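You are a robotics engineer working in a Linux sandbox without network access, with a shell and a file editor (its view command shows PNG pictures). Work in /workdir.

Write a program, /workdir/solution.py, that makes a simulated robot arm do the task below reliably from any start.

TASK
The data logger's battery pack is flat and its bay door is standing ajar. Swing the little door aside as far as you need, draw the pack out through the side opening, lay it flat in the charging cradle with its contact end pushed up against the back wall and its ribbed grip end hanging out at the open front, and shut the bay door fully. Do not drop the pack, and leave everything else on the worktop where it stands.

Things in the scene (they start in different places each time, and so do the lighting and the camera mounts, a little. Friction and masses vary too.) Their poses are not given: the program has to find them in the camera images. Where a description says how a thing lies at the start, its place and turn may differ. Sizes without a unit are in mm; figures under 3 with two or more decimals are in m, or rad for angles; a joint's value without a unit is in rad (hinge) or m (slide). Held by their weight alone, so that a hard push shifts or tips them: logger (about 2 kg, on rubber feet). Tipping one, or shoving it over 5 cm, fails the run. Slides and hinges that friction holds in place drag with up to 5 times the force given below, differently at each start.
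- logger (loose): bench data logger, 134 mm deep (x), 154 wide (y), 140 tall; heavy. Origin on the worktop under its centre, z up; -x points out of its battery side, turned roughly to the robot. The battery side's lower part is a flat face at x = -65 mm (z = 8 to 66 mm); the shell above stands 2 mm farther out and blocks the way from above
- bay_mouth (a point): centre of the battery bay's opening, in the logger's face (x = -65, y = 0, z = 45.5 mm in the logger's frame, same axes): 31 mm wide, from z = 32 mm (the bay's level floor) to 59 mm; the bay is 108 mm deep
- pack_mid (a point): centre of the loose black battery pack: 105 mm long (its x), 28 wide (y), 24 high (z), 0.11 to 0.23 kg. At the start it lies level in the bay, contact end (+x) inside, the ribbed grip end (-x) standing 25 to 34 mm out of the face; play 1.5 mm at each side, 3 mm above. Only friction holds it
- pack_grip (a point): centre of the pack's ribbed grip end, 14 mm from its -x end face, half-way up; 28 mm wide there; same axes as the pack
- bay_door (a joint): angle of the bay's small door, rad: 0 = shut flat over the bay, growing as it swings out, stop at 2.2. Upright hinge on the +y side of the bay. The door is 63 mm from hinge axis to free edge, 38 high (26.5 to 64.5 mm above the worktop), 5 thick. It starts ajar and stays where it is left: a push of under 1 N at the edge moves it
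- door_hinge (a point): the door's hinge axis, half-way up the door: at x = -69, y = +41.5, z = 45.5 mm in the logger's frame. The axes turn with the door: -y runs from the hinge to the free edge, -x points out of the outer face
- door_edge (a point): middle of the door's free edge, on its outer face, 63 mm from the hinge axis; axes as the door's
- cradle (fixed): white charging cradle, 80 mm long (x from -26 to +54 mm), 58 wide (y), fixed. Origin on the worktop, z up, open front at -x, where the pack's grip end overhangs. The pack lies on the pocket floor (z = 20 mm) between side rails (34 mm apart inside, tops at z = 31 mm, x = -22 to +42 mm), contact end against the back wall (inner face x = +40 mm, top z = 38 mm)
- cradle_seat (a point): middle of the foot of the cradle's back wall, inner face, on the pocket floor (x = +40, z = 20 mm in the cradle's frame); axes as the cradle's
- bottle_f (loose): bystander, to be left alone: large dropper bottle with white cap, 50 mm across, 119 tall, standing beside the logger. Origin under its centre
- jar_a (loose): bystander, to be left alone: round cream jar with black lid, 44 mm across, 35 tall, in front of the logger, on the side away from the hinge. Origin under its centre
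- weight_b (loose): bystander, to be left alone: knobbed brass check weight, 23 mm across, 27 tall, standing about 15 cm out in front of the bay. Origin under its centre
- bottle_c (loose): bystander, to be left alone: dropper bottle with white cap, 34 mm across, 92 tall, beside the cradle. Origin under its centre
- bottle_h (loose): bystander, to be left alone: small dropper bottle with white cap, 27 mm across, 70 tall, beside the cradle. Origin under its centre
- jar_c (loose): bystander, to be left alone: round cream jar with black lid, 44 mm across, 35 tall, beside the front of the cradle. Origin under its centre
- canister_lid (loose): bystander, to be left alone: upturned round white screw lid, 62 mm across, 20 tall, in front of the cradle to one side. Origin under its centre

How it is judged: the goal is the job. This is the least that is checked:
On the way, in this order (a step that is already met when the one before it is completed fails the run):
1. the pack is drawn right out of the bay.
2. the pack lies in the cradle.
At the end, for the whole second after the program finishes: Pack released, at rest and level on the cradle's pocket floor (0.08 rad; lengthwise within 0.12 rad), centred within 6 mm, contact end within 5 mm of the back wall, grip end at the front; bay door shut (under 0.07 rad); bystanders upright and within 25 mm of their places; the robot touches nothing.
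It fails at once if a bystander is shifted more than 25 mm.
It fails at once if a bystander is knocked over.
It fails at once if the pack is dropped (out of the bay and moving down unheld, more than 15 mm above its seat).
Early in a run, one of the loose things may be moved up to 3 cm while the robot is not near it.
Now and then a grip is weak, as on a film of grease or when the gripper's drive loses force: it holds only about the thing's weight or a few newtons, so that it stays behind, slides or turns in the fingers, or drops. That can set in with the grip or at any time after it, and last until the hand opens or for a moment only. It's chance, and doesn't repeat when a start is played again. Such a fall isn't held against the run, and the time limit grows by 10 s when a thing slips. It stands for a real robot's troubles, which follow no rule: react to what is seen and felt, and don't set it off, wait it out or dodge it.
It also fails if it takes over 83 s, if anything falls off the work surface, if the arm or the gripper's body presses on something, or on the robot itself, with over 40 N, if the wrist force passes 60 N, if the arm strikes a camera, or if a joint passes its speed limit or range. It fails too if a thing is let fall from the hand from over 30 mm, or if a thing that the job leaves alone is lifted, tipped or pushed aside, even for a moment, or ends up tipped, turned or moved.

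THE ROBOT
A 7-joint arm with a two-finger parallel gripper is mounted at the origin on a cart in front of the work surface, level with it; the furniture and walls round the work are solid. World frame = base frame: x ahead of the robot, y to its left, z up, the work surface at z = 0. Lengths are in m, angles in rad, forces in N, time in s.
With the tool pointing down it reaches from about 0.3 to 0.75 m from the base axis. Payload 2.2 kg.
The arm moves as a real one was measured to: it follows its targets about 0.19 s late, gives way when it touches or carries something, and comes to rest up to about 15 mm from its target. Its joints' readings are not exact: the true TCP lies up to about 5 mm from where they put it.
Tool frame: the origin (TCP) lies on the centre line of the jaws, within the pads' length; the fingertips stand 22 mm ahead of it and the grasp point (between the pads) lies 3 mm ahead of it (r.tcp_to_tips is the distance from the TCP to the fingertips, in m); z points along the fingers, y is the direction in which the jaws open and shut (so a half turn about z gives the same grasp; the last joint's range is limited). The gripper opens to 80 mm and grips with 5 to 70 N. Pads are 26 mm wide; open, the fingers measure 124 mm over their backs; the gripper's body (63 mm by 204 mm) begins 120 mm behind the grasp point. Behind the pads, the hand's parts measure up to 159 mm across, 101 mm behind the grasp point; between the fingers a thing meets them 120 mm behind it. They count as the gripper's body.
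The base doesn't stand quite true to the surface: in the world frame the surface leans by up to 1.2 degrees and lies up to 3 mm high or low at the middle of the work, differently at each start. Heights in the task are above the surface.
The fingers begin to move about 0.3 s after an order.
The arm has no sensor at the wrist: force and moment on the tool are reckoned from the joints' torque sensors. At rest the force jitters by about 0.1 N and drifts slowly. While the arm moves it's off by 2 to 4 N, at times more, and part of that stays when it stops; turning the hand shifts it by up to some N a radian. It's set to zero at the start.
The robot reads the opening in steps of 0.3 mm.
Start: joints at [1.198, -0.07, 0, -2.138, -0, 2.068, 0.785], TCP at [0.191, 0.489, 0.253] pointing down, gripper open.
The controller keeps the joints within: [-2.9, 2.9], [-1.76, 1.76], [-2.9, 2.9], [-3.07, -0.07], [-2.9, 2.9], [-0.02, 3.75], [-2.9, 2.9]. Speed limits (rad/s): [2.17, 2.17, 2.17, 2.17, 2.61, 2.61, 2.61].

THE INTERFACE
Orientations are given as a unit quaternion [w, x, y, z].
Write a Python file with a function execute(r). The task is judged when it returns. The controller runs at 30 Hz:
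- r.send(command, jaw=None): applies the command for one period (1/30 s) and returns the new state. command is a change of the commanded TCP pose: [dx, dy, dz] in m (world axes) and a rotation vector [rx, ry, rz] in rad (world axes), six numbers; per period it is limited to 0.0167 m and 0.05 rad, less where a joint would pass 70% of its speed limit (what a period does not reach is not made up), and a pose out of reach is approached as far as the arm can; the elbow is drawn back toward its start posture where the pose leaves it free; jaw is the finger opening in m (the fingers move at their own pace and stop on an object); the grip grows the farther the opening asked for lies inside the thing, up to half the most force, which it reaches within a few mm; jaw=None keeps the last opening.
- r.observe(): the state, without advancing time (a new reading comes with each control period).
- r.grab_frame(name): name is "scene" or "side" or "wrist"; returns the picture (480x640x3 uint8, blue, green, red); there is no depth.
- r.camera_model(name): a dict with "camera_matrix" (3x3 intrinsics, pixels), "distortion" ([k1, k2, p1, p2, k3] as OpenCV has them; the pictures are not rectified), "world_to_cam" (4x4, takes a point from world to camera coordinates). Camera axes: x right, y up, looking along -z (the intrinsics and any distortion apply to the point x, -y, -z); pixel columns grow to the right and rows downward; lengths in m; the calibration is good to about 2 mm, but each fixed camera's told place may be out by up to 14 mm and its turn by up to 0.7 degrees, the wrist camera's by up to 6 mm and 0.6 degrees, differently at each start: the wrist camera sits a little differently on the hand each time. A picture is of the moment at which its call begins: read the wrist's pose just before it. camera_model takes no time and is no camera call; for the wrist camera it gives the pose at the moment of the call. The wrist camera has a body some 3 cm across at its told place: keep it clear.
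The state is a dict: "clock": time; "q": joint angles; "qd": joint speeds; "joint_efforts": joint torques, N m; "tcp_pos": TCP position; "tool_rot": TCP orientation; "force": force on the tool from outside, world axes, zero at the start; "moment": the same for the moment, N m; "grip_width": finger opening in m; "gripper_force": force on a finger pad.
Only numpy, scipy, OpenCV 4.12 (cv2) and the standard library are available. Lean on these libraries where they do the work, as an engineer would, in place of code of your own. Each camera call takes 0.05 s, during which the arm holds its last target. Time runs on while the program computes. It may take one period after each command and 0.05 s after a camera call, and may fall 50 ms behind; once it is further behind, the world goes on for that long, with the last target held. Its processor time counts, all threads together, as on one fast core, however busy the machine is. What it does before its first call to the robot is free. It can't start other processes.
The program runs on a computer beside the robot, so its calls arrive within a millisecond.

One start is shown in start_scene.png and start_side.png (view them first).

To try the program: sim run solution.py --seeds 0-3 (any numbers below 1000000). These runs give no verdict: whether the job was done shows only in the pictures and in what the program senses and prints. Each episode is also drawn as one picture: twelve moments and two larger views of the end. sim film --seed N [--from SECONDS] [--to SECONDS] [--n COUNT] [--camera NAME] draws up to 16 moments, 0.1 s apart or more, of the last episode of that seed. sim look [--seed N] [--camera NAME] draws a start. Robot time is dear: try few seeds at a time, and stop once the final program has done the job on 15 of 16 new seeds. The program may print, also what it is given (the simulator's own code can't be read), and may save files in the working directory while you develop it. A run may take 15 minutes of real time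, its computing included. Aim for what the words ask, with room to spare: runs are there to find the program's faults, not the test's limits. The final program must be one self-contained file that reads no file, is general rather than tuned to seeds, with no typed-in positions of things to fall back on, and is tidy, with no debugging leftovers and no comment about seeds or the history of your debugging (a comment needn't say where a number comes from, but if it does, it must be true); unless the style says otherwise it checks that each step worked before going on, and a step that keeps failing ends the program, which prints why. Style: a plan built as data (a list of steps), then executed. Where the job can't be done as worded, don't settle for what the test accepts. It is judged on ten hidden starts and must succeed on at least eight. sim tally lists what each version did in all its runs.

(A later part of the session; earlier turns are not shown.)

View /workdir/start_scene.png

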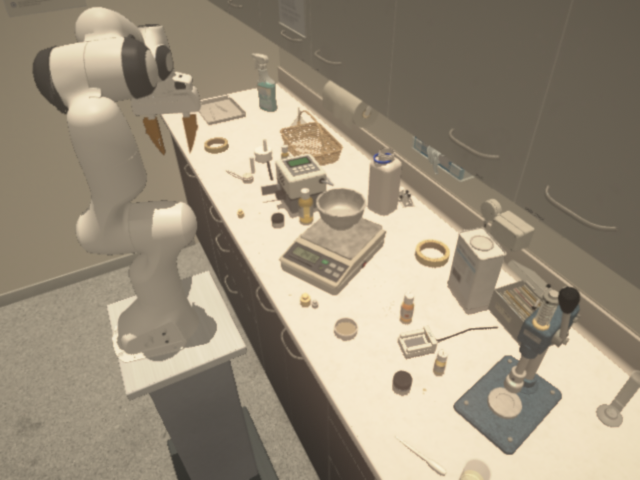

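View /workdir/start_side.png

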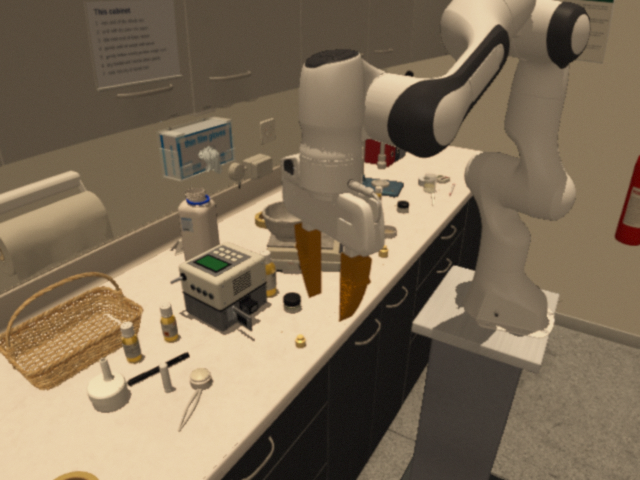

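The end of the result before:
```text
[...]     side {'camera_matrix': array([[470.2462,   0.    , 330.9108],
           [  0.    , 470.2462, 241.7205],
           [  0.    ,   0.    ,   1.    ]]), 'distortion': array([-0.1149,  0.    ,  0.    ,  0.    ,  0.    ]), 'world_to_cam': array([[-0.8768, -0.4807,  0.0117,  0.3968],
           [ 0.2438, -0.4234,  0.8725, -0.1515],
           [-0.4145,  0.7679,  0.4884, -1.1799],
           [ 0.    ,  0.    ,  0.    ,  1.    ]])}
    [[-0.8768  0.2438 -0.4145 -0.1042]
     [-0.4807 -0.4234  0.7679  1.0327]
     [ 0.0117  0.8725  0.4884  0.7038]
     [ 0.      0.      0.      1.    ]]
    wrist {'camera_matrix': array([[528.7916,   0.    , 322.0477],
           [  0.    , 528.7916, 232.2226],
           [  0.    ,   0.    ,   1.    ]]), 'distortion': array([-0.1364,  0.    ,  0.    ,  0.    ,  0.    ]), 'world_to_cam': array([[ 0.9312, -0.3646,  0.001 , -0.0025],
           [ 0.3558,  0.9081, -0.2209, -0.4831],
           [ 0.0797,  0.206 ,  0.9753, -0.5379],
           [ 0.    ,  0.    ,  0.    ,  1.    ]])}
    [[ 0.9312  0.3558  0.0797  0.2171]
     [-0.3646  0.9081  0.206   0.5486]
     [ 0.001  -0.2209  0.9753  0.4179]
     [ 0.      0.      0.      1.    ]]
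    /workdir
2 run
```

```bash
cd /workdir; cat > dev/probe1.py <<'E'
import numpy as np, cv2, pickle, os, time
from scipy.spatial.transform import Rotation as Rot
np.set_printoptions(precision=4,suppress=True,linewidth=150)
def q2R(q): return Rot.from_quat([q[1],q[2],q[3],q[0]])
def tool(yaw,tilt=0): return Rot.from_euler('z',yaw)*Rot.from_euler('y',-tilt)*Rot.from_euler('x',np.pi)
def execute(r):
    s=r.observe(); cp=s['tcp_pos'].copy(); cR=q2R(s['tool_rot']); log=[]; shots=[]
    def go(p,R,T,hold=.8):
        nonlocal cp,cR,s
        p0,R0=cp.copy(),cR; rv=(R*R0.inv()).as_rotvec(); n=int(T*30)
        for i in range(1,n+1+int(hold*30)):
            u=min(i/n,1); u=u*u*(3-2*u)
            pp=p0+(np.array(p)-p0)*u; RR=Rot.from_rotvec(rv*u)*R0
            s=r.send(np.r_[pp-cp,(RR*cR.inv()).as_rotvec()]); cp,cR=pp,RR
            log.append((s,cp.copy(),cR.as_quat()))
        print(round(s['clock'],2),p,'err',(s['tcp_pos']-p)*1000,(q2R(s['tool_rot'])*R.inv()).as_rotvec(),s['force'],s['q'])
    def shot(n='wrist'):
        shots.append((n,r.observe(),r.camera_model(n),r.grab_frame(n)))
    shot('scene');shot('side');shot()
    for y in (0.3,-0.3):
        go([0.5,y,0.33],tool(0),2.5); shot(); shot('scene'); shot('side')
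        go([0.5,y,0.2],tool(0),1.2); shot()
        go([0.42,y,0.18],tool(0,0.5),1.2); shot()
        go([0.42,y,0.33],tool(0,0),1.2,0.1)
    k=len([f for f in os.listdir('data') if f.startswith('p1_') and f.endswith('pkl')])
    pickle.dump((shots,log),open(f'data/p1_{k}.pkl','wb'))
E
sim run dev/probe1.py --seeds 0-1
cat > dev/mont.py <<'E'
import pickle,sys,cv2,numpy as np
def mont(ims,cols=3):
    ims=list(ims)
    while len(ims)%cols: ims.append(np.zeros_like(ims[0]))
    return np.vstack([np.hstack(ims[i:i+cols]) for i in range(0,len(ims),cols)])
if __name__=='__main__':
    sh=pickle.load(open(sys.argv[1],'rb'))[0]
    cv2.imwrite(sys.argv[2],mont([s[3] for s in sh if s[0]=='wrist'][1:]))
E
python3 dev/mont.py data/p1_0.pkl pics/a.png;python3 dev/mont.py data/p1_1.pkl pics/b.png
```

```text
seed 0: ran (19.15 s)
  peaks (forces smoothed over 0.04 s; joint_speed as a share of its limit): {'wrist_N': 1.19, 'joint_speed': 0.44}
  printed:
    3.45 [0.5, 0.3, 0.33] err [ 2.5676 -3.5512 -1.5754] [ 0.     -0.0215  0.0177] [ 7.1865 -7.3091 -1.6066] [ 0.7144  0.0512 -0.1809 -1.8019 -0.0016  1.8709  1.3015]
    5.6 [0.5, 0.3, 0.2] err [ 1.103  -5.3731  1.0654] [-0.0208  0.0053  0.0186] [ 5.3586 -7.0025 -0.8877] [ 0.6268  0.1567 -0.0928 -1.9901 -0.001   2.1311  1.3019]
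    7.65 [0.42, 0.3, 0.18] err [ 3.3294 -0.405  -2.2887] [-0.0178  0.0153  0.0028] [ 5.2988 -4.788   2.3867] [ 0.5921 -0.1657  0.0906 -2.583  -0.7321  2.6904  2.0851]
    9.0 [0.42, 0.3, 0.33] err [ 0.7851 -8.2518 -0.171 ] [-0.0026 -0.0453 -0.0106] [ 5.5916 -8.1943 -0.0184] [ 0.6899 -0.1843 -0.0644 -2.0734 -0.0433  1.9242  1.4363]
    12.3 [0.5, -0.3, 0.33] err [ 1.2391 -2.3062 -1.7813] [-0.0231 -0.0099 -0.003 ] [ 6.5575 -6.2486 -1.6095] [-0.1453  0.0593 -0.4017 -1.7974  0.0089  1.8725  0.2393]
    14.45 [0.5, -0.3, 0.2] err [-1.2582 -0.8029  0.7554] [-0.0074  0.0194 -0.0032] [ 5.9303 -7.2791 -0.098 ] [-0.3487  0.1609 -0.1954 -1.9887  0.0175  2.1337  0.2369]
    16.5 [0.42, -0.3, 0.18] err [ 1.9119 -2.8584 -2.1216] [0.0081 0.017  0.0042] [ 6.0479 -5.6973  2.5058] [-0.4475 -0.1699 -0.2417 -2.5865  0.6831  2.7081 -0.4955]
    17.85 [0.42, -0.3, 0.33] err [1.0189 6.6371 0.0852] [-0.0023 -0.0458  0.0179] [ 4.9208 -4.0332 -1.2696] [-0.6048 -0.1833 -0.0152 -2.0729  0.0238  1.9279  0.1393]
seed 1: ran (19.15 s)
  peaks (forces smoothed over 0.04 s; joint_speed as a share of its limit): {'wrist_N': 1.19, 'joint_speed': 0.44}
  printed:
    3.45 [0.5, 0.3, 0.33] err [ 2.6019 -3.5531 -1.5756] [-0.     -0.0215  0.0177] [-8.057   2.0417 -0.9057] [ 0.7144  0.0513 -0.1809 -1.8018 -0.0016  1.8708  1.3015]
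    5.6 [0.5, 0.3, 0.2] err [ 1.151  -5.3815  1.0738] [-0.0208  0.0053  0.0186] [-6.1515  0.3897  2.5549] [ 0.6268  0.1568 -0.0928 -1.9899 -0.001   2.131   1.3019]
    7.65 [0.42, 0.3, 0.18] err [ 3.3601 -0.4196 -2.2649] [-0.0178  0.0153  0.0027] [-7.3436  1.3301 -1.7877] [ 0.5921 -0.1657  0.0906 -2.583  -0.7321  2.6904  2.0851]
    9.0 [0.42, 0.3, 0.33] err [ 0.8246 -8.2566 -0.174 ] [-0.0025 -0.0453 -0.0107] [-7.3816  0.9078 -0.6237] [ 0.6899 -0.1843 -0.0644 -2.0733 -0.0433  1.9242  1.4363]
    12.3 [0.5, -0.3, 0.33] err [ 1.2848 -2.3153 -1.7837] [-0.0231 -0.0099 -0.003 ] [-6.4076 -0.8566 -0.6153] [-0.1454  0.0595 -0.4016 -1.7973  0.009   1.8724  0.2393]
    14.45 [0.5, -0.3, 0.2] err [-1.222  -0.8177  0.7543] [-0.0074  0.0194 -0.0033] [-6.0655  1.9124 -0.6597] [-0.3488  0.1611 -0.1953 -1.9885  0.0175  2.1336  0.237 ]
    16.5 [0.42, -0.3, 0.18] err [ 1.9277 -2.8877 -2.1026] [0.0081 0.017  0.0041] [-10.6943  -0.3518  -3.0868] [-0.4476 -0.1699 -0.2416 -2.5864  0.6831  2.7081 -0.4954]
    17.85 [0.42, -0.3, 0.33] err [1.0528 6.6266 0.0851] [-0.0023 -0.0458  0.0179] [-5.8965  3.4787  0.2875] [-0.6049 -0.1832 -0.0151 -2.0727  0.0238  1.9279  0.1394]
seed 0 drawn, picture: /workdir/pics/film_4_0.png
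seed 1 drawn, picture: /workdir/pics/film_4_1.png
2 run
```

View /workdir/pics/a.png

View /workdir/pics/b.png

View /workdir/pics/film_4_0.png

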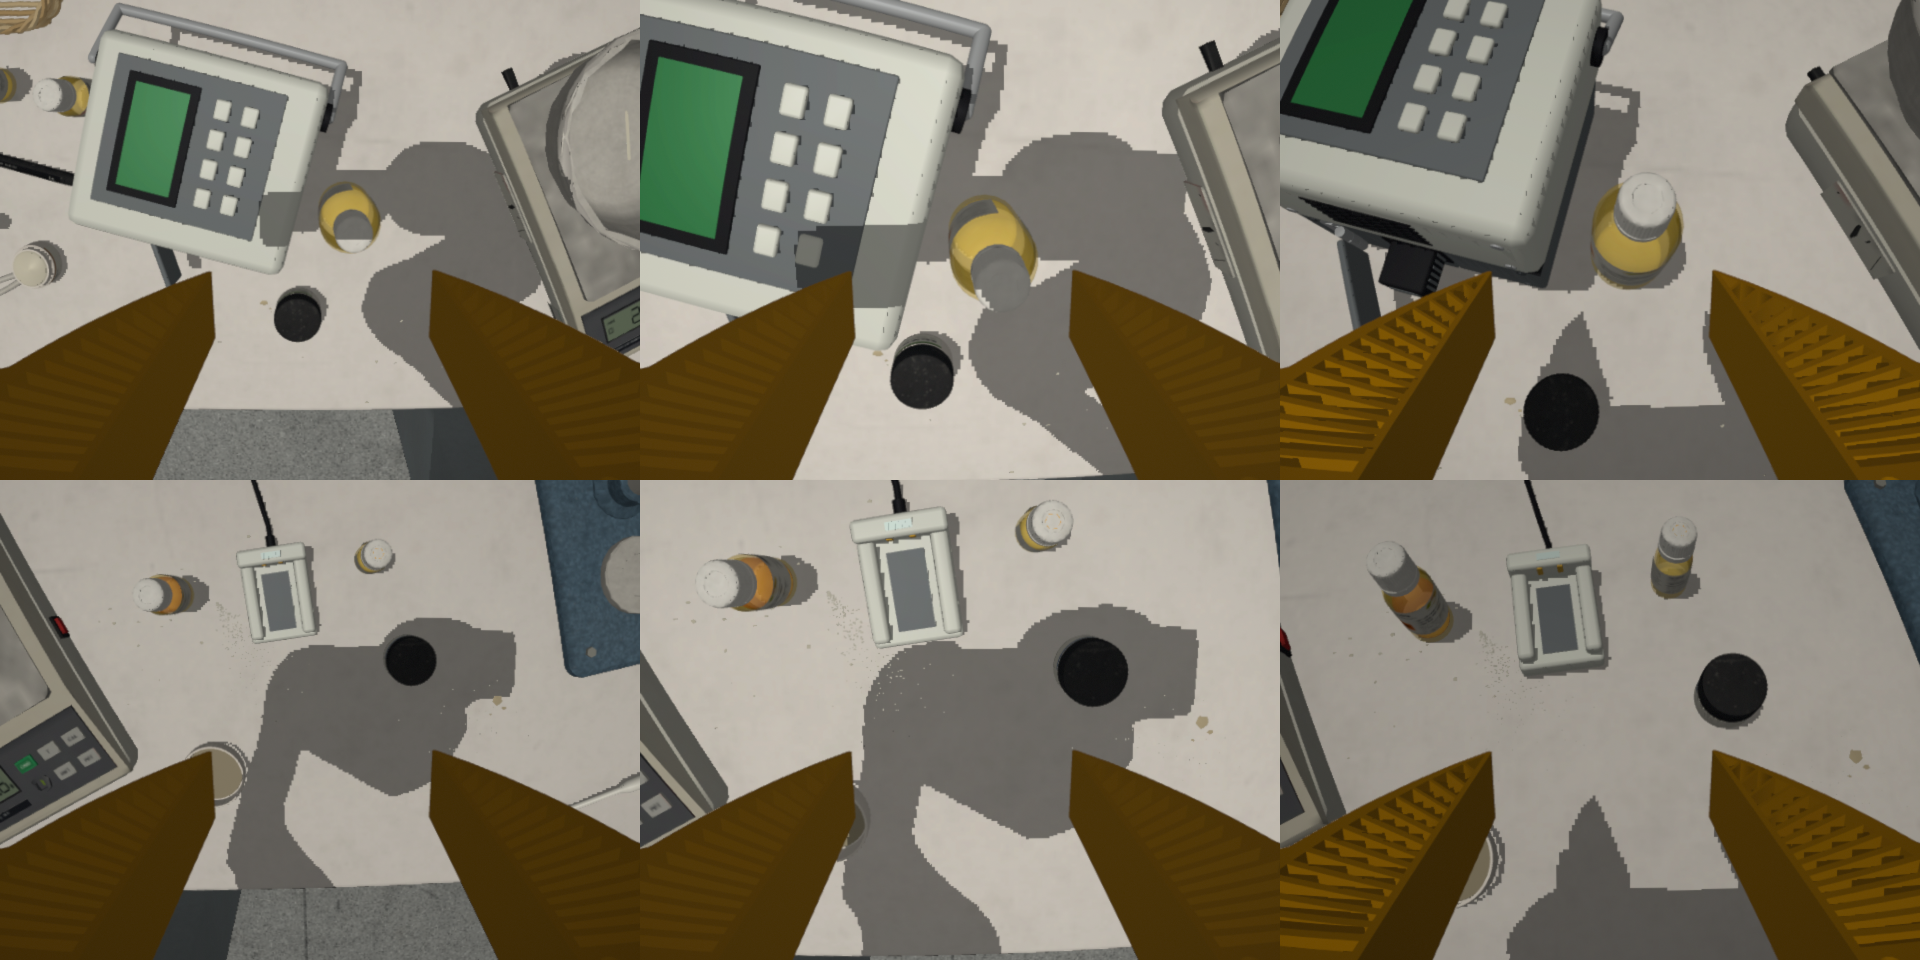

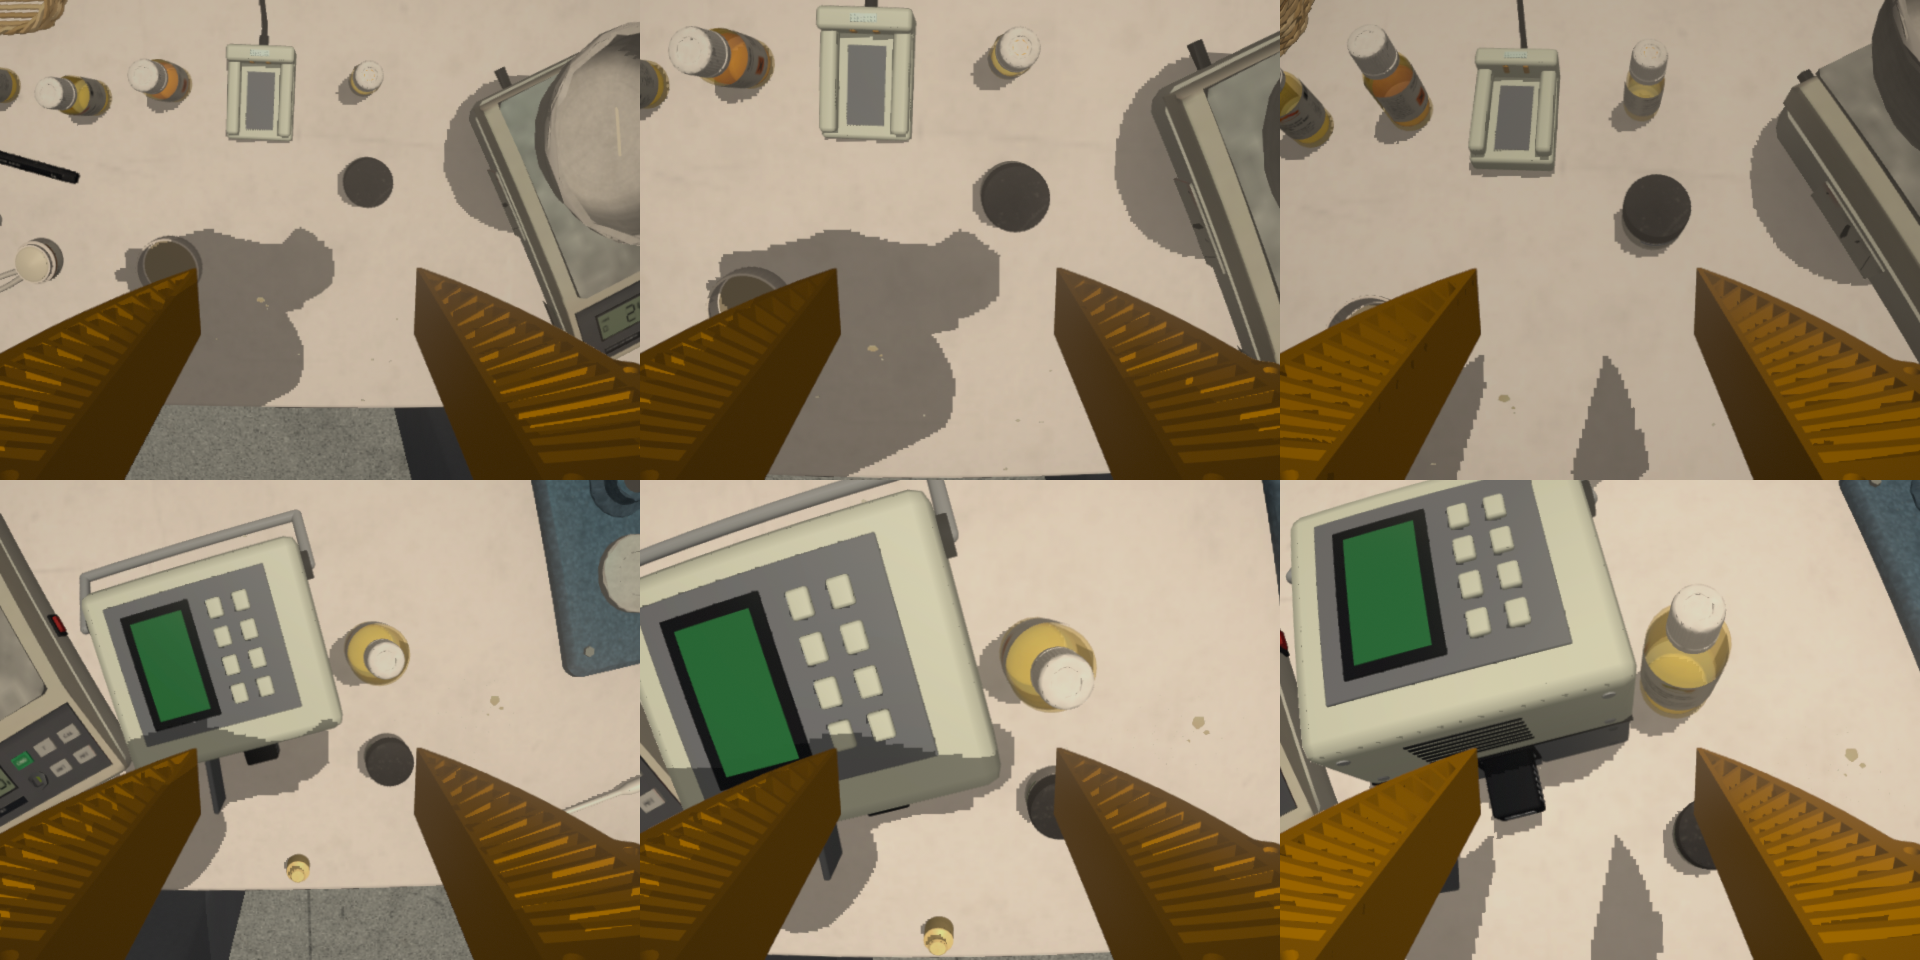

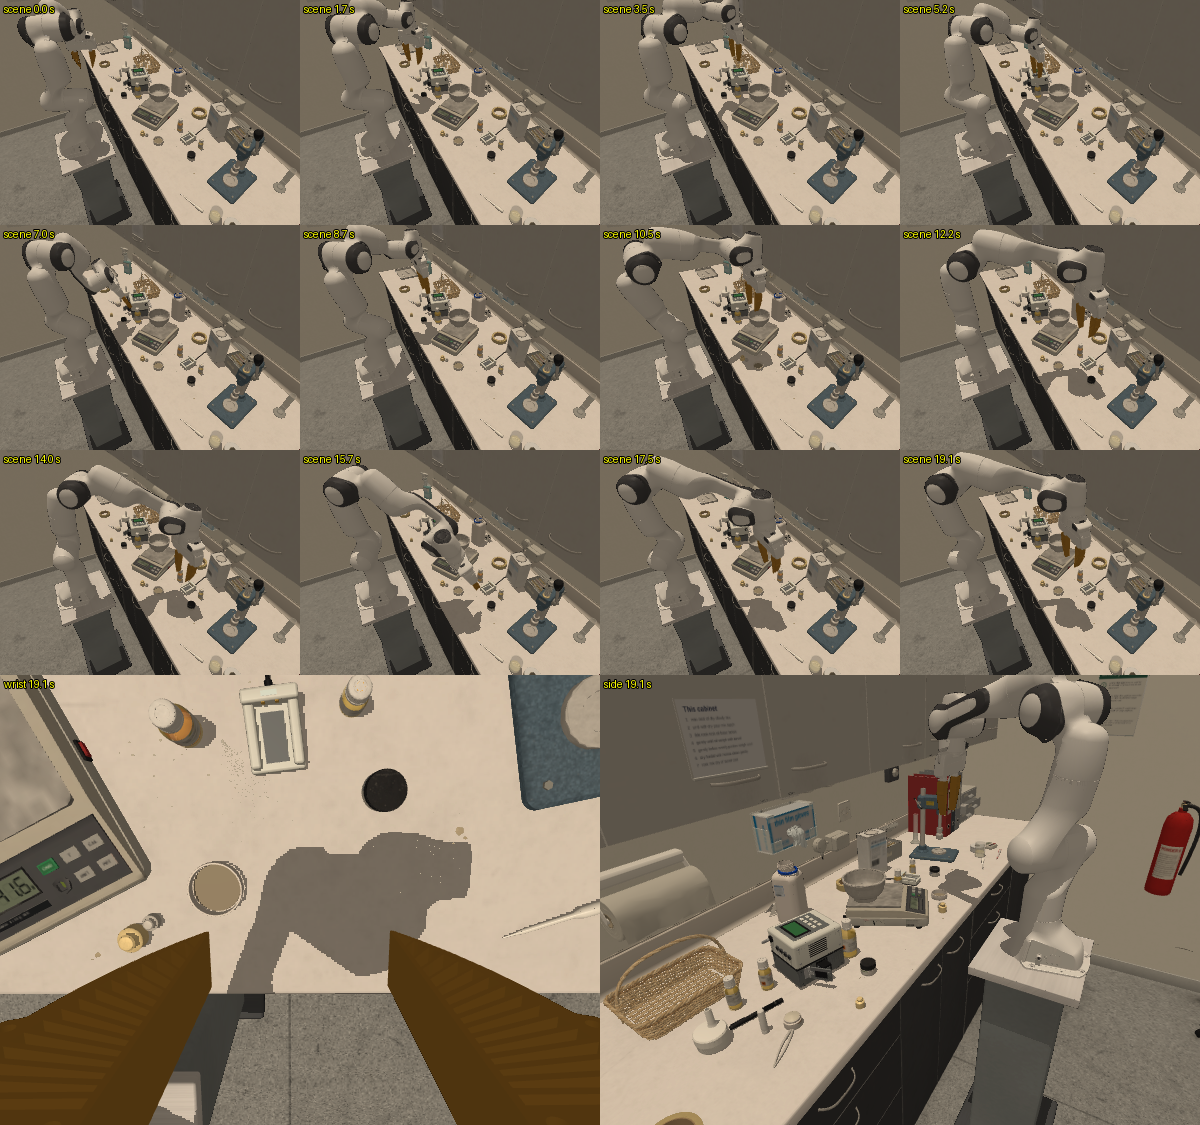

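```bash
cd /workdir; python3 -c "import matplotlib; print(matplotlib.__version__)"; python3 -c "import scipy,numpy;print(scipy.__version__,numpy.__version__)"; cat > dev/an1.py <<'E'
import pickle,numpy as np
from scipy.spatial.transform import Rotation as Rot
np.set_printoptions(precision=1,suppress=True,linewidth=170)
sh,log=pickle.load(open('data/p1_0.pkl','rb'))
for s,cp,cq in log[95:225:2]:
    q=s['tool_rot'];R=Rot.from_quat([*q[1:],q[0]])
    print(f"{s['clock']:.2f}",cp*1000,(s['tcp_pos']-cp)*1000,(R*Rot.from_quat(cq).inv()).as_rotvec()*1000,s['force'],s['qd']*100)
E
python3 dev/an1.py
```

```text
1.16.1 2.3.5
3.35 [500. 300. 330.] [ 2.5 -3.5 -1.6] [ -0.3 -21.6  17.9] [ 7.3 -7.3 -1.6] [-6.4 -0.   6.3  0.1  0.  -0.  -0. ]
3.42 [500. 300. 330.] [ 2.6 -3.5 -1.6] [ -0.1 -21.5  17.8] [ 7.3 -7.3 -1.7] [-6.3 -0.   6.2  0.1 -0.   0.   0.1]
3.63 [500.  300.  329.7] [ 2.6 -3.5 -1.3] [  0.4 -21.2  17.6] [ 7.1 -7.2 -1.7] [-2.8 -0.   2.7 -0.  -0.1  0.   0. ]
3.70 [500.  300.  327.4] [ 2.6 -3.6  1. ] [  0.5 -21.2  17.5] [ 7.  -7.2 -1.7] [-2.  -0.   1.9  0.  -0.   0.   0. ]
3.77 [500.  300.  323.2] [ 2.6 -3.6  5.1] [  0.4 -21.   17.5] [ 7.1 -7.2 -1.5] [-3.1  0.5  3.3 -0.  -0.   0.   0.1]
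3.83 [500.  300.  317.2] [ 2.5 -3.5 10.7] [  0.  -20.3  17.5] [ 7.1 -7.4 -1. ] [-4.1  2.2  4.3 -0.   0.1 -0.   0.1]
3.90 [500.  300.  309.7] [ 2.5 -3.5 16.8] [ -1.3 -18.4  17.5] [ 7.  -7.4 -0.5] [-4.8  4.9  4.8  0.   0.1  0.1  0. ]
3.97 [500. 300. 301.] [ 2.2 -3.7 22.7] [ -4.2 -14.4  17.5] [ 6.6 -6.6  0.2] [-5.1  6.8  5.  -3.3  0.1  0.   0. ]
4.03 [500.  300.  291.4] [ 1.3 -4.3 27.6] [-8.7 -7.7 17.5] [ 6.3 -5.4  0.9] [ -5.2   7.8   5.1 -10.   -0.    6.7  -0. ]
4.10 [500.  300.  281.1] [ 1.1 -4.5 31.1] [-11.7  -3.7  17.5] [ 6.3 -5.6  0.6] [ -5.2   8.5   5.  -17.9  -0.1  21.8   0. ]
4.17 [500.  300.  270.4] [ 1.4 -4.4 33.2] [-13.3  -2.3  17.5] [ 6.5 -5.2  0.5] [ -5.1   9.5   5.  -23.8   0.   31.2  -0. ]
4.23 [500.  300.  259.6] [ 1.9 -4.3 33.9] [-14.5  -1.7  17.6] [ 7.5 -6.4  0.6] [ -5.   10.7   5.  -27.3  -0.   36.4  -0.1]
4.30 [500.  300.  248.9] [ 2.3 -4.2 33.6] [-15.7  -1.2  17.7] [ 8.  -6.4 -1.2] [ -4.8  11.6   4.9 -28.7   0.   38.8  -0. ]
4.37 [500.  300.  238.6] [ 2.5 -4.2 32.4] [-16.8  -0.8  17.8] [ 5.4 -7.1 -2.3] [ -4.9  12.3   4.8 -28.7  -0.   39.4   0. ]
4.43 [500. 300. 229.] [ 2.6 -4.3 30.6] [-18.   -0.4  17.9] [ 6.2 -5.8 -1.5] [ -4.7  12.6   4.8 -27.5  -0.   38.8   0. ]
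4.50 [500.  300.  220.3] [ 2.6 -4.5 28.2] [-19.1  -0.   18.1] [ 6.7 -7.2  0.1] [ -4.6  12.7   4.7 -25.6  -0.   37.1   0. ]
4.57 [500.  300.  212.8] [ 2.5 -4.7 25.3] [-20.1   0.3  18.3] [ 6.7 -6.9 -0. ] [ -4.6  12.4   4.6 -23.2  -0.   34.4   0. ]
4.63 [500.  300.  206.8] [ 2.3 -5.  21.8] [-21.    0.6  18.4] [ 5.2 -6.6 -0. ] [ -4.4  11.9   4.5 -20.2   0.2  30.8   0. ]
4.70 [500.  300.  202.6] [ 2.1 -5.2 17.6] [-21.8   1.1  18.5] [ 5.5 -6.3  0.3] [ -4.4  10.9   4.4 -16.9   0.4  26.2  -0. ]
4.77 [500.  300.  200.3] [ 1.8 -5.4 12.7] [-22.4   1.8  18.5] [ 5.8 -6.9 -0.7] [ -4.2   9.4   4.2 -13.2   0.3  21.1  -0. ]
4.83 [500. 300. 200.] [ 1.5 -5.6  7.4] [-23.    2.6  18.5] [ 6.  -6.6 -0.8] [-4.   7.4  4.1 -9.1  0.2 14.9 -0. ]
4.90 [500. 300. 200.] [ 1.3 -5.8  3.5] [-23.5   3.5  18.5] [ 5.7 -6.7 -1.1] [-3.8  4.7  3.9 -5.1 -0.   8.   0. ]
4.97 [500. 300. 200.] [ 1.1 -5.9  1.6] [-23.9   4.3  18.5] [ 5.5 -6.4 -1.4] [-3.7  1.8  3.7 -1.6  0.1  2.8 -0. ]
5.03 [500. 300. 200.] [ 1.1 -5.9  1.1] [-23.7   4.7  18.5] [ 5.4 -6.6 -1.1] [-3.6 -0.3  3.6  0.2 -0.   0.1  0. ]
5.10 [500. 300. 200.] [ 1.2 -5.8  1.2] [-23.1   4.4  18.5] [ 5.5 -6.6 -1.1] [-3.4 -0.1  3.5  0.1  0.1  0.4 -0. ]
5.17 [500. 300. 200.] [ 1.2 -5.7  1.2] [-22.7   4.3  18.5] [ 5.3 -6.9 -1. ] [-3.3  0.1  3.4  0.  -0.   0.2  0.1]
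5.23 [500. 300. 200.] [ 1.2 -5.7  1.2] [-22.3   4.4  18.5] [ 5.3 -6.9 -0.8] [-3.3 -0.   3.3 -0.  -0.   0.1 -0.1]
5.30 [500. 300. 200.] [ 1.2 -5.6  1.1] [-22.    4.6  18.5] [ 5.4 -6.8 -0.9] [-3.2  0.1  3.3  0.1 -0.   0.1 -0. ]
5.37 [500. 300. 200.] [ 1.2 -5.6  1.1] [-21.7   4.7  18.5] [ 5.4 -6.8 -0.8] [-3.   0.   3.2 -0.  -0.   0.1 -0. ]
5.43 [500. 300. 200.] [ 1.2 -5.5  1.1] [-21.4   4.9  18.6] [ 5.4 -7.  -0.9] [-3.   0.1  3.1 -0.   0.   0.1 -0.1]
5.50 [500. 300. 200.] [ 1.1 -5.4  1.1] [-21.2   5.1  18.6] [ 5.4 -7.  -0.9] [-3.  -0.1  3.  -0.1 -0.   0.1  0.1]
5.57 [500. 300. 200.] [ 1.1 -5.4  1.1] [-20.9   5.2  18.6] [ 5.4 -7.1 -1. ] [-2.9  0.1  2.9  0.1  0.1  0.   0. ]
5.68 [499.8 300.  200. ] [ 1.3 -5.3  1.1] [-20.5   6.7  18.7] [ 5.4 -7.1 -1. ] [-2.7  0.1  2.8 -0.1 -0.   0.  -0. ]
5.75 [498.4 300.  199.6] [ 2.6 -5.3  1.4] [-20.3  15.4  18.6] [ 5.5 -7.2 -1. ] [-1.9  0.   2.  -0.   0.   0.4  0. ]
5.82 [495.8 300.  198.9] [ 5.5 -4.9  2.1] [-19.6  30.8  18.1] [ 5.2 -7.1 -1.1] [-1.3 -0.1  2.2 -1.1 -0.   5.8  2.1]
5.88 [492.1 300.  198. ] [10.  -3.7  2.7] [-16.7  49.1  16.6] [ 6.1 -7.6 -0.8] [ 0.  -0.7  2.8 -7.2  0.1 19.   5.8]
5.95 [487.5 300.  196.9] [15.1 -1.4  2.6] [-10.8  68.6  14. ] [ 6.8 -8.3 -1.1] [ -0.   -5.6   5.8 -19.7  -0.5  34.1  11. ]
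6.02 [482.2 300.  195.5] [20.3  0.9  1.8] [-5.3 87.1 11.5] [ 6.6 -7.  -0.6] [  0.1 -13.2   9.2 -34.3 -15.1  47.9  21. ]
6.08 [476.2 300.  194.1] [25.2  2.3  0.8] [ -3.2 101.9   9.7] [ 7.  -6.  -1.3] [  0.7 -21.7  11.6 -48.5 -29.   59.4  32.6]
6.15 [469.9 300.  192.5] [29.3  3.1  0. ] [ -3.4 113.3   8.1] [ 8.  -6.  -0.5] [  4.5 -29.6  11.1 -60.5 -41.3  68.1  44.4]
6.22 [463.3 300.  190.8] [32.3  3.8 -0.5] [ -4.9 121.1   6.9] [ 9.3 -7.6 -0.4] [  7.7 -36.3  11.  -69.8 -53.3  73.7  56.8]
6.28 [456.7 300.  189.2] [34.   4.5 -0.6] [ -7.  125.7   6.1] [ 8.5 -6.5 -0.8] [  8.8 -40.9  12.  -76.  -65.4  76.6  69.5]
6.35 [450.1 300.  187.5] [34.5  5.2 -0.5] [ -9.3 127.3   5.8] [ 8.8 -5.7  0.7] [  7.8 -43.4  14.  -79.2 -77.5  76.4  82. ]
6.42 [443.8 300.  185.9] [33.8  5.7 -0.3] [-11.7 126.    5.7] [ 7.5 -6.7  1.4] [  4.6 -43.9  16.4 -79.4 -89.1  73.5  93.6]
6.48 [437.8 300.  184.5] [32.2  5.9 -0.3] [-13.8 121.9   5.7] [ 7.5 -6.2  2.5] [  0.1 -42.6  19.2 -76.9 -99.2  68.1 103.3]
6.55 [432.5 300.  183.1] [29.7  5.9 -0.4] [-15.5 115.3   5.9] [ 6.7 -6.8  2.2] [   0.   -39.9   18.   -71.7 -106.2   60.2  110.5]
6.62 [427.9 300.  182. ] [26.2  6.  -0.7] [-16.8 106.5   6.5] [ 6.5 -5.9  2.8] [  -1.2  -36.2   18.6  -64.4 -108.9   50.7  114.1]
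6.68 [424.2 300.  181.1] [21.8  6.2 -1.3] [-17.6  95.3   7.2] [ 6.6 -4.9  2.6] [  -6.9  -31.9   22.5  -56.  -106.1   40.7  111.7]
6.75 [421.6 300.  180.4] [17.1  6.  -2.1] [-18.   81.3   7.6] [ 6.1 -5.   2.5] [-11.7 -27.4  24.3 -46.7 -97.2  31.3 102.5]
6.82 [420.2 300.  180. ] [12.2  5.5 -2.9] [-18.1  64.3   7.6] [ 4.7 -5.5  2. ] [-13.6 -22.7  22.8 -37.3 -81.9  22.6  86.6]
6.88 [420. 300. 180.] [ 7.5  4.5 -3.7] [-18.1  45.4   7. ] [ 5.6 -4.4  2.3] [-12.5 -18.1  18.5 -27.8 -60.4  14.8  64.5]
6.95 [420. 300. 180.] [ 4.1  3.4 -4.2] [-17.9  32.2   6. ] [ 4.8 -5.1  3.4] [ -9.3 -13.2  12.  -18.3 -35.    8.   37.7]
7.02 [420. 300. 180.] [ 2.3  2.1 -4.2] [-17.9  24.8   4.9] [ 4.8 -5.2  2.5] [ -6.3  -8.7   6.1  -9.8 -16.8   3.5  17.2]
7.08 [420. 300. 180.] [ 1.9  1.1 -3.7] [-17.9  20.6   4. ] [ 4.9 -5.1  2.6] [-4.5 -5.   2.6 -4.  -7.7  1.4  6.4]
7.15 [420. 300. 180.] [ 2.3  0.3 -3.1] [-17.9  18.    3.3] [ 4.5 -4.9  3.1] [-3.4 -2.3  1.3 -0.7 -3.3  0.6  1.6]
7.22 [420. 300. 180.] [ 2.8 -0.1 -2.5] [-17.7  16.5   2.9] [ 4.8 -4.3  2.8] [-2.6 -0.8  0.7  0.1 -1.3  0.8 -0.1]
7.28 [420. 300. 180.] [ 3.2 -0.4 -2.3] [-17.5  15.9   2.5] [ 5.1 -4.6  2.5] [-1.9 -0.1  0.9 -0.1 -0.6  0.7 -0. ]
7.35 [420. 300. 180.] [ 3.4 -0.5 -2.3] [-17.5  15.7   2.4] [ 5.  -4.9  2.5] [-1.3 -0.   1.   0.  -0.1  0.3 -0. ]
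7.42 [420. 300. 180.] [ 3.4 -0.5 -2.3] [-17.6  15.6   2.3] [ 4.9 -4.9  2.4] [-1.   0.   1.2  0.1 -0.   0.2  0. ]
7.48 [420. 300. 180.] [ 3.4 -0.5 -2.3] [-17.6  15.5   2.4] [ 5.1 -4.9  2.4] [-0.8  0.   1.1 -0.  -0.  -0.1  0. ]
7.55 [420. 300. 180.] [ 3.4 -0.5 -2.3] [-17.7  15.4   2.6] [ 5.1 -4.8  2.5] [-0.9  0.   1.  -0.1 -0.1 -0.   0. ]
7.62 [420. 300. 180.] [ 3.3 -0.4 -2.3] [-17.8  15.4   2.7] [ 5.3 -4.8  2.4] [-0.8  0.   1.  -0.1 -0.   0.  -0. ]
7.73 [420.  300.  180.3] [ 3.3 -0.4 -2.6] [-17.9  14.1   2.8] [ 5.3 -4.7  2.3] [-0.8 -0.   0.8 -0.1 -0.1  0.1 -0. ]
7.80 [420. 300. 183.] [ 3.3 -0.4 -5.2] [-17.9   5.4   2.9] [ 5.4 -4.7  2.3] [-0.4  0.   0.3  0.  -0.  -0.  -0. ]
7.87 [420.  300.  187.9] [  3.4  -0.4 -10.1] [-17.8 -11.2   3. ] [ 5.4 -4.7  2.3] [ 0.  -0.8  0.1  0.  -0.   0.  -0. ]
Traceback (most recent call last):
  File "<string>", line 1, in <module>
    import matplotlib; print(matplotlib.__version__)
    ^^^^^^^^^^^^^^^^^
ModuleNotFoundError: No module named 'matplotlib'
```

```bash
cd /workdir; cat > dev/kin.py <<'E'
import numpy as np
DH=[(0,.333,0),(0,0,-np.pi/2),(0,.316,np.pi/2),(.0825,0,np.pi/2),(-.0825,.384,-np.pi/2),(0,0,np.pi/2),(.088,0,np.pi/2)]
def frames(q):
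    T=np.eye(4);out=[]
    for (a,d,al),t in zip(DH,q):
        ca,sa,ct,st=np.cos(al),np.sin(al),np.cos(t),np.sin(t)
        T=T@np.array([[ct,-st,0,a],[st*ca,ct*ca,-sa,-d*sa],[st*sa,ct*sa,ca,d*ca],[0,0,0,1]]);out.append(T)
    return out
def jac(q,p):
    F=frames(q); return np.array([np.r_[np.cross(T[:3,2],p-T[:3,3]),T[:3,2]] for T in F]).T
E
cat > dev/an2.py <<'E'
import pickle,numpy as np,sys
sys.path.insert(0,'dev');from kin import *
from scipy.spatial.transform import Rotation as Rot
np.set_printoptions(precision=4,suppress=True,linewidth=170)
sh,log=pickle.load(open('data/p1_0.pkl','rb'))
for i in (0,200,400):
    s=log[i][0];print(np.linalg.inv(frames(s['q'])[-1])@np.r_[s['tcp_pos'],1])
for dl in (0,1,2,3):
  A=[];b=[]
  for i in range(5,len(log)-1):
    s=log[i][0];_,cp,cq=log[i-dl]
    q=s['tool_rot'];R=Rot.from_quat([*q[1:],q[0]])
    e=np.r_[cp-s['tcp_pos'],(Rot.from_quat(cq)*R.inv()).as_rotvec()]
    J=jac(s['q'],s['tcp_pos']);qd=s['qd'];qdd=(log[i+1][0]['qd']-log[i-1][0]['qd'])*15
    if np.abs(qd).max()>0.6: continue
    # joints that are stuck are unknown: project them out
    mv=np.abs(qd)>0.01
    W=np.diag([1,1,1,.3,.3,.3]);Js=W@J[:,~mv];P=np.eye(6)-(Js@np.linalg.pinv(Js) if (~mv).any() else 0)
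    A.append(P@W@np.hstack([J*np.sign(qd),J*qd,J*qdd]));b.append(P@W@e)
  A=np.vstack(A);b=np.concatenate(b);x=np.linalg.lstsq(A,b,rcond=None)[0]
  print(dl,np.std(A@x-b));print(x.reshape(3,7))
for n,s,m,im in sh:
  if n=='wrist':
    q=s['tool_rot'];T=np.eye(4);T[:3,:3]=Rot.from_quat([*q[1:],q[0]]).as_matrix();T[:3,3]=s['tcp_pos']
    print((np.linalg.inv(m['world_to_cam']@T))[:3].ravel())
E
python3 dev/an2.py
```

```text
[-0.     -0.      0.2903  1.    ]
[-0.     -0.      0.2903  1.    ]
[-0.     -0.      0.2903  1.    ]
0 0.002120477511508125
[[-0.0016  0.0013  0.0028  0.0075  0.0179  0.0202  0.021 ]
 [ 0.1996  0.2104  0.115   0.1894  0.174   0.1601  0.1719]
 [ 0.0189  0.0245  0.0173  0.017   0.0071  0.0095  0.0094]]
1 0.001983553781103211
[[-0.0019  0.001   0.0025  0.0064  0.0185  0.0193  0.0206]
 [ 0.1683  0.1846  0.0856  0.164   0.1401  0.1338  0.1402]
 [ 0.0139  0.0189  0.0135  0.0125  0.0026  0.0059  0.0047]]
2 0.0018895917657664903
[[-0.0022  0.0007  0.0022  0.0055  0.0189  0.0186  0.0202]
 [ 0.1367  0.1575  0.0562  0.1371  0.1069  0.1063  0.1081]
 [ 0.0098  0.0139  0.0104  0.0085 -0.0013  0.0027  0.0007]]
3 0.00183038063117073
[[-0.0024  0.0005  0.0018  0.0047  0.0192  0.018   0.02  ]
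 [ 0.1049  0.1291  0.0267  0.109   0.0742  0.0778  0.0756]
 [ 0.0065  0.0097  0.0079  0.0051 -0.0044  0.0002 -0.0027]]
[-0.0002  0.9749  0.2228  0.0649  1.      0.0004 -0.0009  0.0022 -0.001   0.2228 -0.9749 -0.1638]
[-0.0002  0.9749  0.2228  0.0649  1.      0.0004 -0.0009  0.0022 -0.001   0.2228 -0.9749 -0.1638]
[-0.0002  0.9749  0.2228  0.0649  1.      0.0004 -0.0009  0.0022 -0.001   0.2228 -0.9749 -0.1638]
[-0.0002  0.9749  0.2228  0.0649  1.      0.0004 -0.0009  0.0022 -0.001   0.2228 -0.9749 -0.1638]
[-0.0002  0.9749  0.2228  0.0649  1.      0.0004 -0.0009  0.0022 -0.001   0.2228 -0.9749 -0.1638]
[-0.0002  0.9749  0.2228  0.0649  1.      0.0004 -0.0009  0.0022 -0.001   0.2228 -0.9749 -0.1638]
[-0.0002  0.9749  0.2228  0.0649  1.      0.0004 -0.0009  0.0022 -0.001   0.2228 -0.9749 -0.1638]
```

```bash
cd /workdir; cat > dev/mini.py <<'E'
"""Toy arm (fitted lag + joint friction) for tuning the servo off-line."""
import numpy as np,sys
sys.path.insert(0,'dev');from kin import *
from scipy.spatial.transform import Rotation as Rot
def fk(q):
    T=frames(q)[-1]; return (T@[0,0,.2903,1])[:3],Rot.from_matrix(T[:3,:3])*Rot.from_euler('z',-np.pi/4)
class Mini:
    tcp_to_tips=.022
    def __init__(s):
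        s.q0=np.array([1.198,-.07,0,-2.138,0,2.068,.785]);s.q=s.q0.copy();s.qc=s.q.copy();s.qd=np.zeros(7);s.t=0;s.p,s.R=fk(s.q);s.prev=s.qc.copy()
        s.d=np.array([.004,.003,.004,.0075,.018,.02,.021]);s.b=np.array([.17,.18,.16,.16,.14,.135,.14]);s.m=np.array([.014,.018,.014,.012,.004,.006,.004])
    def observe(s):
        p,R=fk(s.q);q=R.as_quat();return dict(clock=s.t,q=s.q.copy(),qd=s.qd.copy(),tcp_pos=p,tool_rot=np.r_[q[3],q[:3]],force=np.zeros(3),moment=np.zeros(3),grip_width=.08,gripper_force=0)
    def send(s,c,jaw=None):
        c=np.array(c);s.p=s.p+c[:3];s.R=Rot.from_rotvec(c[3:])*s.R
        for k in range(3):
            p,R=fk(s.qc);J=jac(s.qc,p);Ji=np.linalg.pinv(J)
            s.qc=s.qc+Ji@np.r_[s.p-p,(s.R*R.inv()).as_rotvec()]+(k==0)*.02*(np.eye(7)-Ji@J)@(s.q0-s.qc)
        for k in range(16):
            dt=1/480;qc=s.prev if k<10 else s.qc
            v=s.qd+dt*(qc-s.q-s.b*s.qd)/s.m;f=dt*s.d/s.m
            s.qd=np.sign(v)*np.maximum(np.abs(v)-f,0);s.q=s.q+dt*s.qd
        s.prev=s.qc.copy();s.t+=1/30;return s.observe()
def tool(yaw,tilt=0): return Rot.from_euler('z',yaw)*Rot.from_euler('y',-tilt)*Rot.from_euler('x',np.pi)
def trial(Kp,Ki,eps,frac,v0,verbose=False):
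    r=Mini();s=r.observe();cp,cR=fk(r.q);rp,rR=cp,cR;I=np.zeros(6);hist=[(rp,rR)]*7;res=[]
    D=np.array([.003,.003,.003,.007,.018,.02,.02])*frac
    for p,R,T in [([.45,.3,.2],tool(0,.4),2),([.45,.3,.05],tool(.2,.4),1.5),([.47,.305,.05],tool(.2,.4),.8),([.37,.285,.05],tool(.2,.4),2),([.37,.285,.2],tool(.2,.4),1),([.5,-.3,.1],tool(-.2,.4),3),([.5,-.3,.04],tool(-.2,.4),1.5),([.5,-.297,.04],tool(-.2,.4),.3)]:
        p0,R0=rp,rR;rv=(R*R0.inv()).as_rotvec();n=int(T*30);E=[]
        for i in range(1,n+22):
            u=min(i/n,1);u=u*u*(3-2*u);lp,lR=rp,rR
            rp=p0+(np.array(p)-p0)*u;rR=Rot.from_rotvec(rv*u)*R0;hist.append((rp,rR))
            mp=np.mean([h[0] for h in hist[-9:-4]],0);mR=hist[-7][1]
            q=s['tool_rot'];Rm=Rot.from_quat([*q[1:],q[0]])
            e=np.r_[mp-s['tcp_pos'],(mR*Rm.inv()).as_rotvec()]
            J=jac(s['q'],s['tcp_pos']);Ji=np.linalg.pinv(J)
            v=np.r_[rp-lp,(rR*lR.inv()).as_rotvec()]*30
            I+=Ki*np.clip(e,-np.r_[[.003]*3,[.01]*3],np.r_[[.003]*3,[.01]*3])/30
            off=J@(D*np.tanh(Ji@e/eps+Ji@v/v0))+Kp*e+I
            tp=rp+off[:3];tR=Rot.from_rotvec(off[3:])*rR
            s=r.send(np.r_[tp-cp,(tR*cR.inv()).as_rotvec()]);cp,cR=tp,tR
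            d=np.array(p)-p0;d/=np.linalg.norm(d);ep=e[:3]-d*(e[:3]@d)
            E.append((np.linalg.norm(ep),np.linalg.norm(e[:3]),np.linalg.norm(e[3:])))
        E=np.array(E)*1000;res.append([E[:,0].max(),E[:,2].max(),E[n+11,1],E[-1,1],E[-1,2]])
    res=np.array(res)
    if verbose: print(res.round(1))
    return res[1:].mean(0).round(2)
if __name__=='__main__':
    for a in [(0,0,1,0,1),(0,3,1,0,1),(1,3,1,0,1),(0,1,.005,1,.02),(.5,1,.005,1,.02),(.5,1.5,.008,.9,.02),(.5,1.5,.003,.9,.02),(1,1.5,.005,.9,.02),(1,2,.01,.9,.02),(.5,1.5,.005,.9,.05),(.5,1.5,.005,.9,.01)]: print(a,trial(*a))
    trial(.5,1.5,.005,.9,.02,True)
E
python3 dev/mini.py
```

```text
(0, 0, 1, 0, 1) [ 7.54 32.23  5.07  3.55 15.15]
(0, 3, 1, 0, 1) [ 7.73 27.23  5.42  2.41  8.67]
(1, 3, 1, 0, 1) [ 5.3  17.53  1.43  1.92  5.05]
(0, 1, 0.005, 1, 0.02) [ 5.72 28.64  2.    1.36  3.1 ]
(0.5, 1, 0.005, 1, 0.02) [ 4.76 22.06  1.28  1.02  2.78]
(0.5, 1.5, 0.008, 0.9, 0.02) [ 5.04 21.89  1.53  1.23  3.55]
(0.5, 1.5, 0.003, 0.9, 0.02) [ 4.55 19.97  1.23  1.02  3.47]
(1, 1.5, 0.005, 0.9, 0.02) [ 4.33 17.57  1.    0.94  2.87]
(1, 2, 0.01, 0.9, 0.02) [ 4.62 18.05  1.05  1.01  3.35]
(0.5, 1.5, 0.005, 0.9, 0.05) [ 4.36 19.43  1.45  1.06  3.06]
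(0.5, 1.5, 0.005, 0.9, 0.01) [ 5.15 22.58  1.34  1.01  2.93]
[[ 4.3 15.1  3.2  3.3  7.7]
 [ 4.1 14.7  1.4  0.6  1.9]
 [ 4.1 11.7  1.2  1.5  1.4]
 [ 2.  16.4  0.7  1.5  3.8]
 [11.  32.5  2.3  0.6  4.1]
 [ 8.5 57.2  1.4  0.8  3.8]
 [ 2.   6.6  1.3  1.3  3.3]
 [ 2.   7.4  1.2  0.8  2.4]]
```

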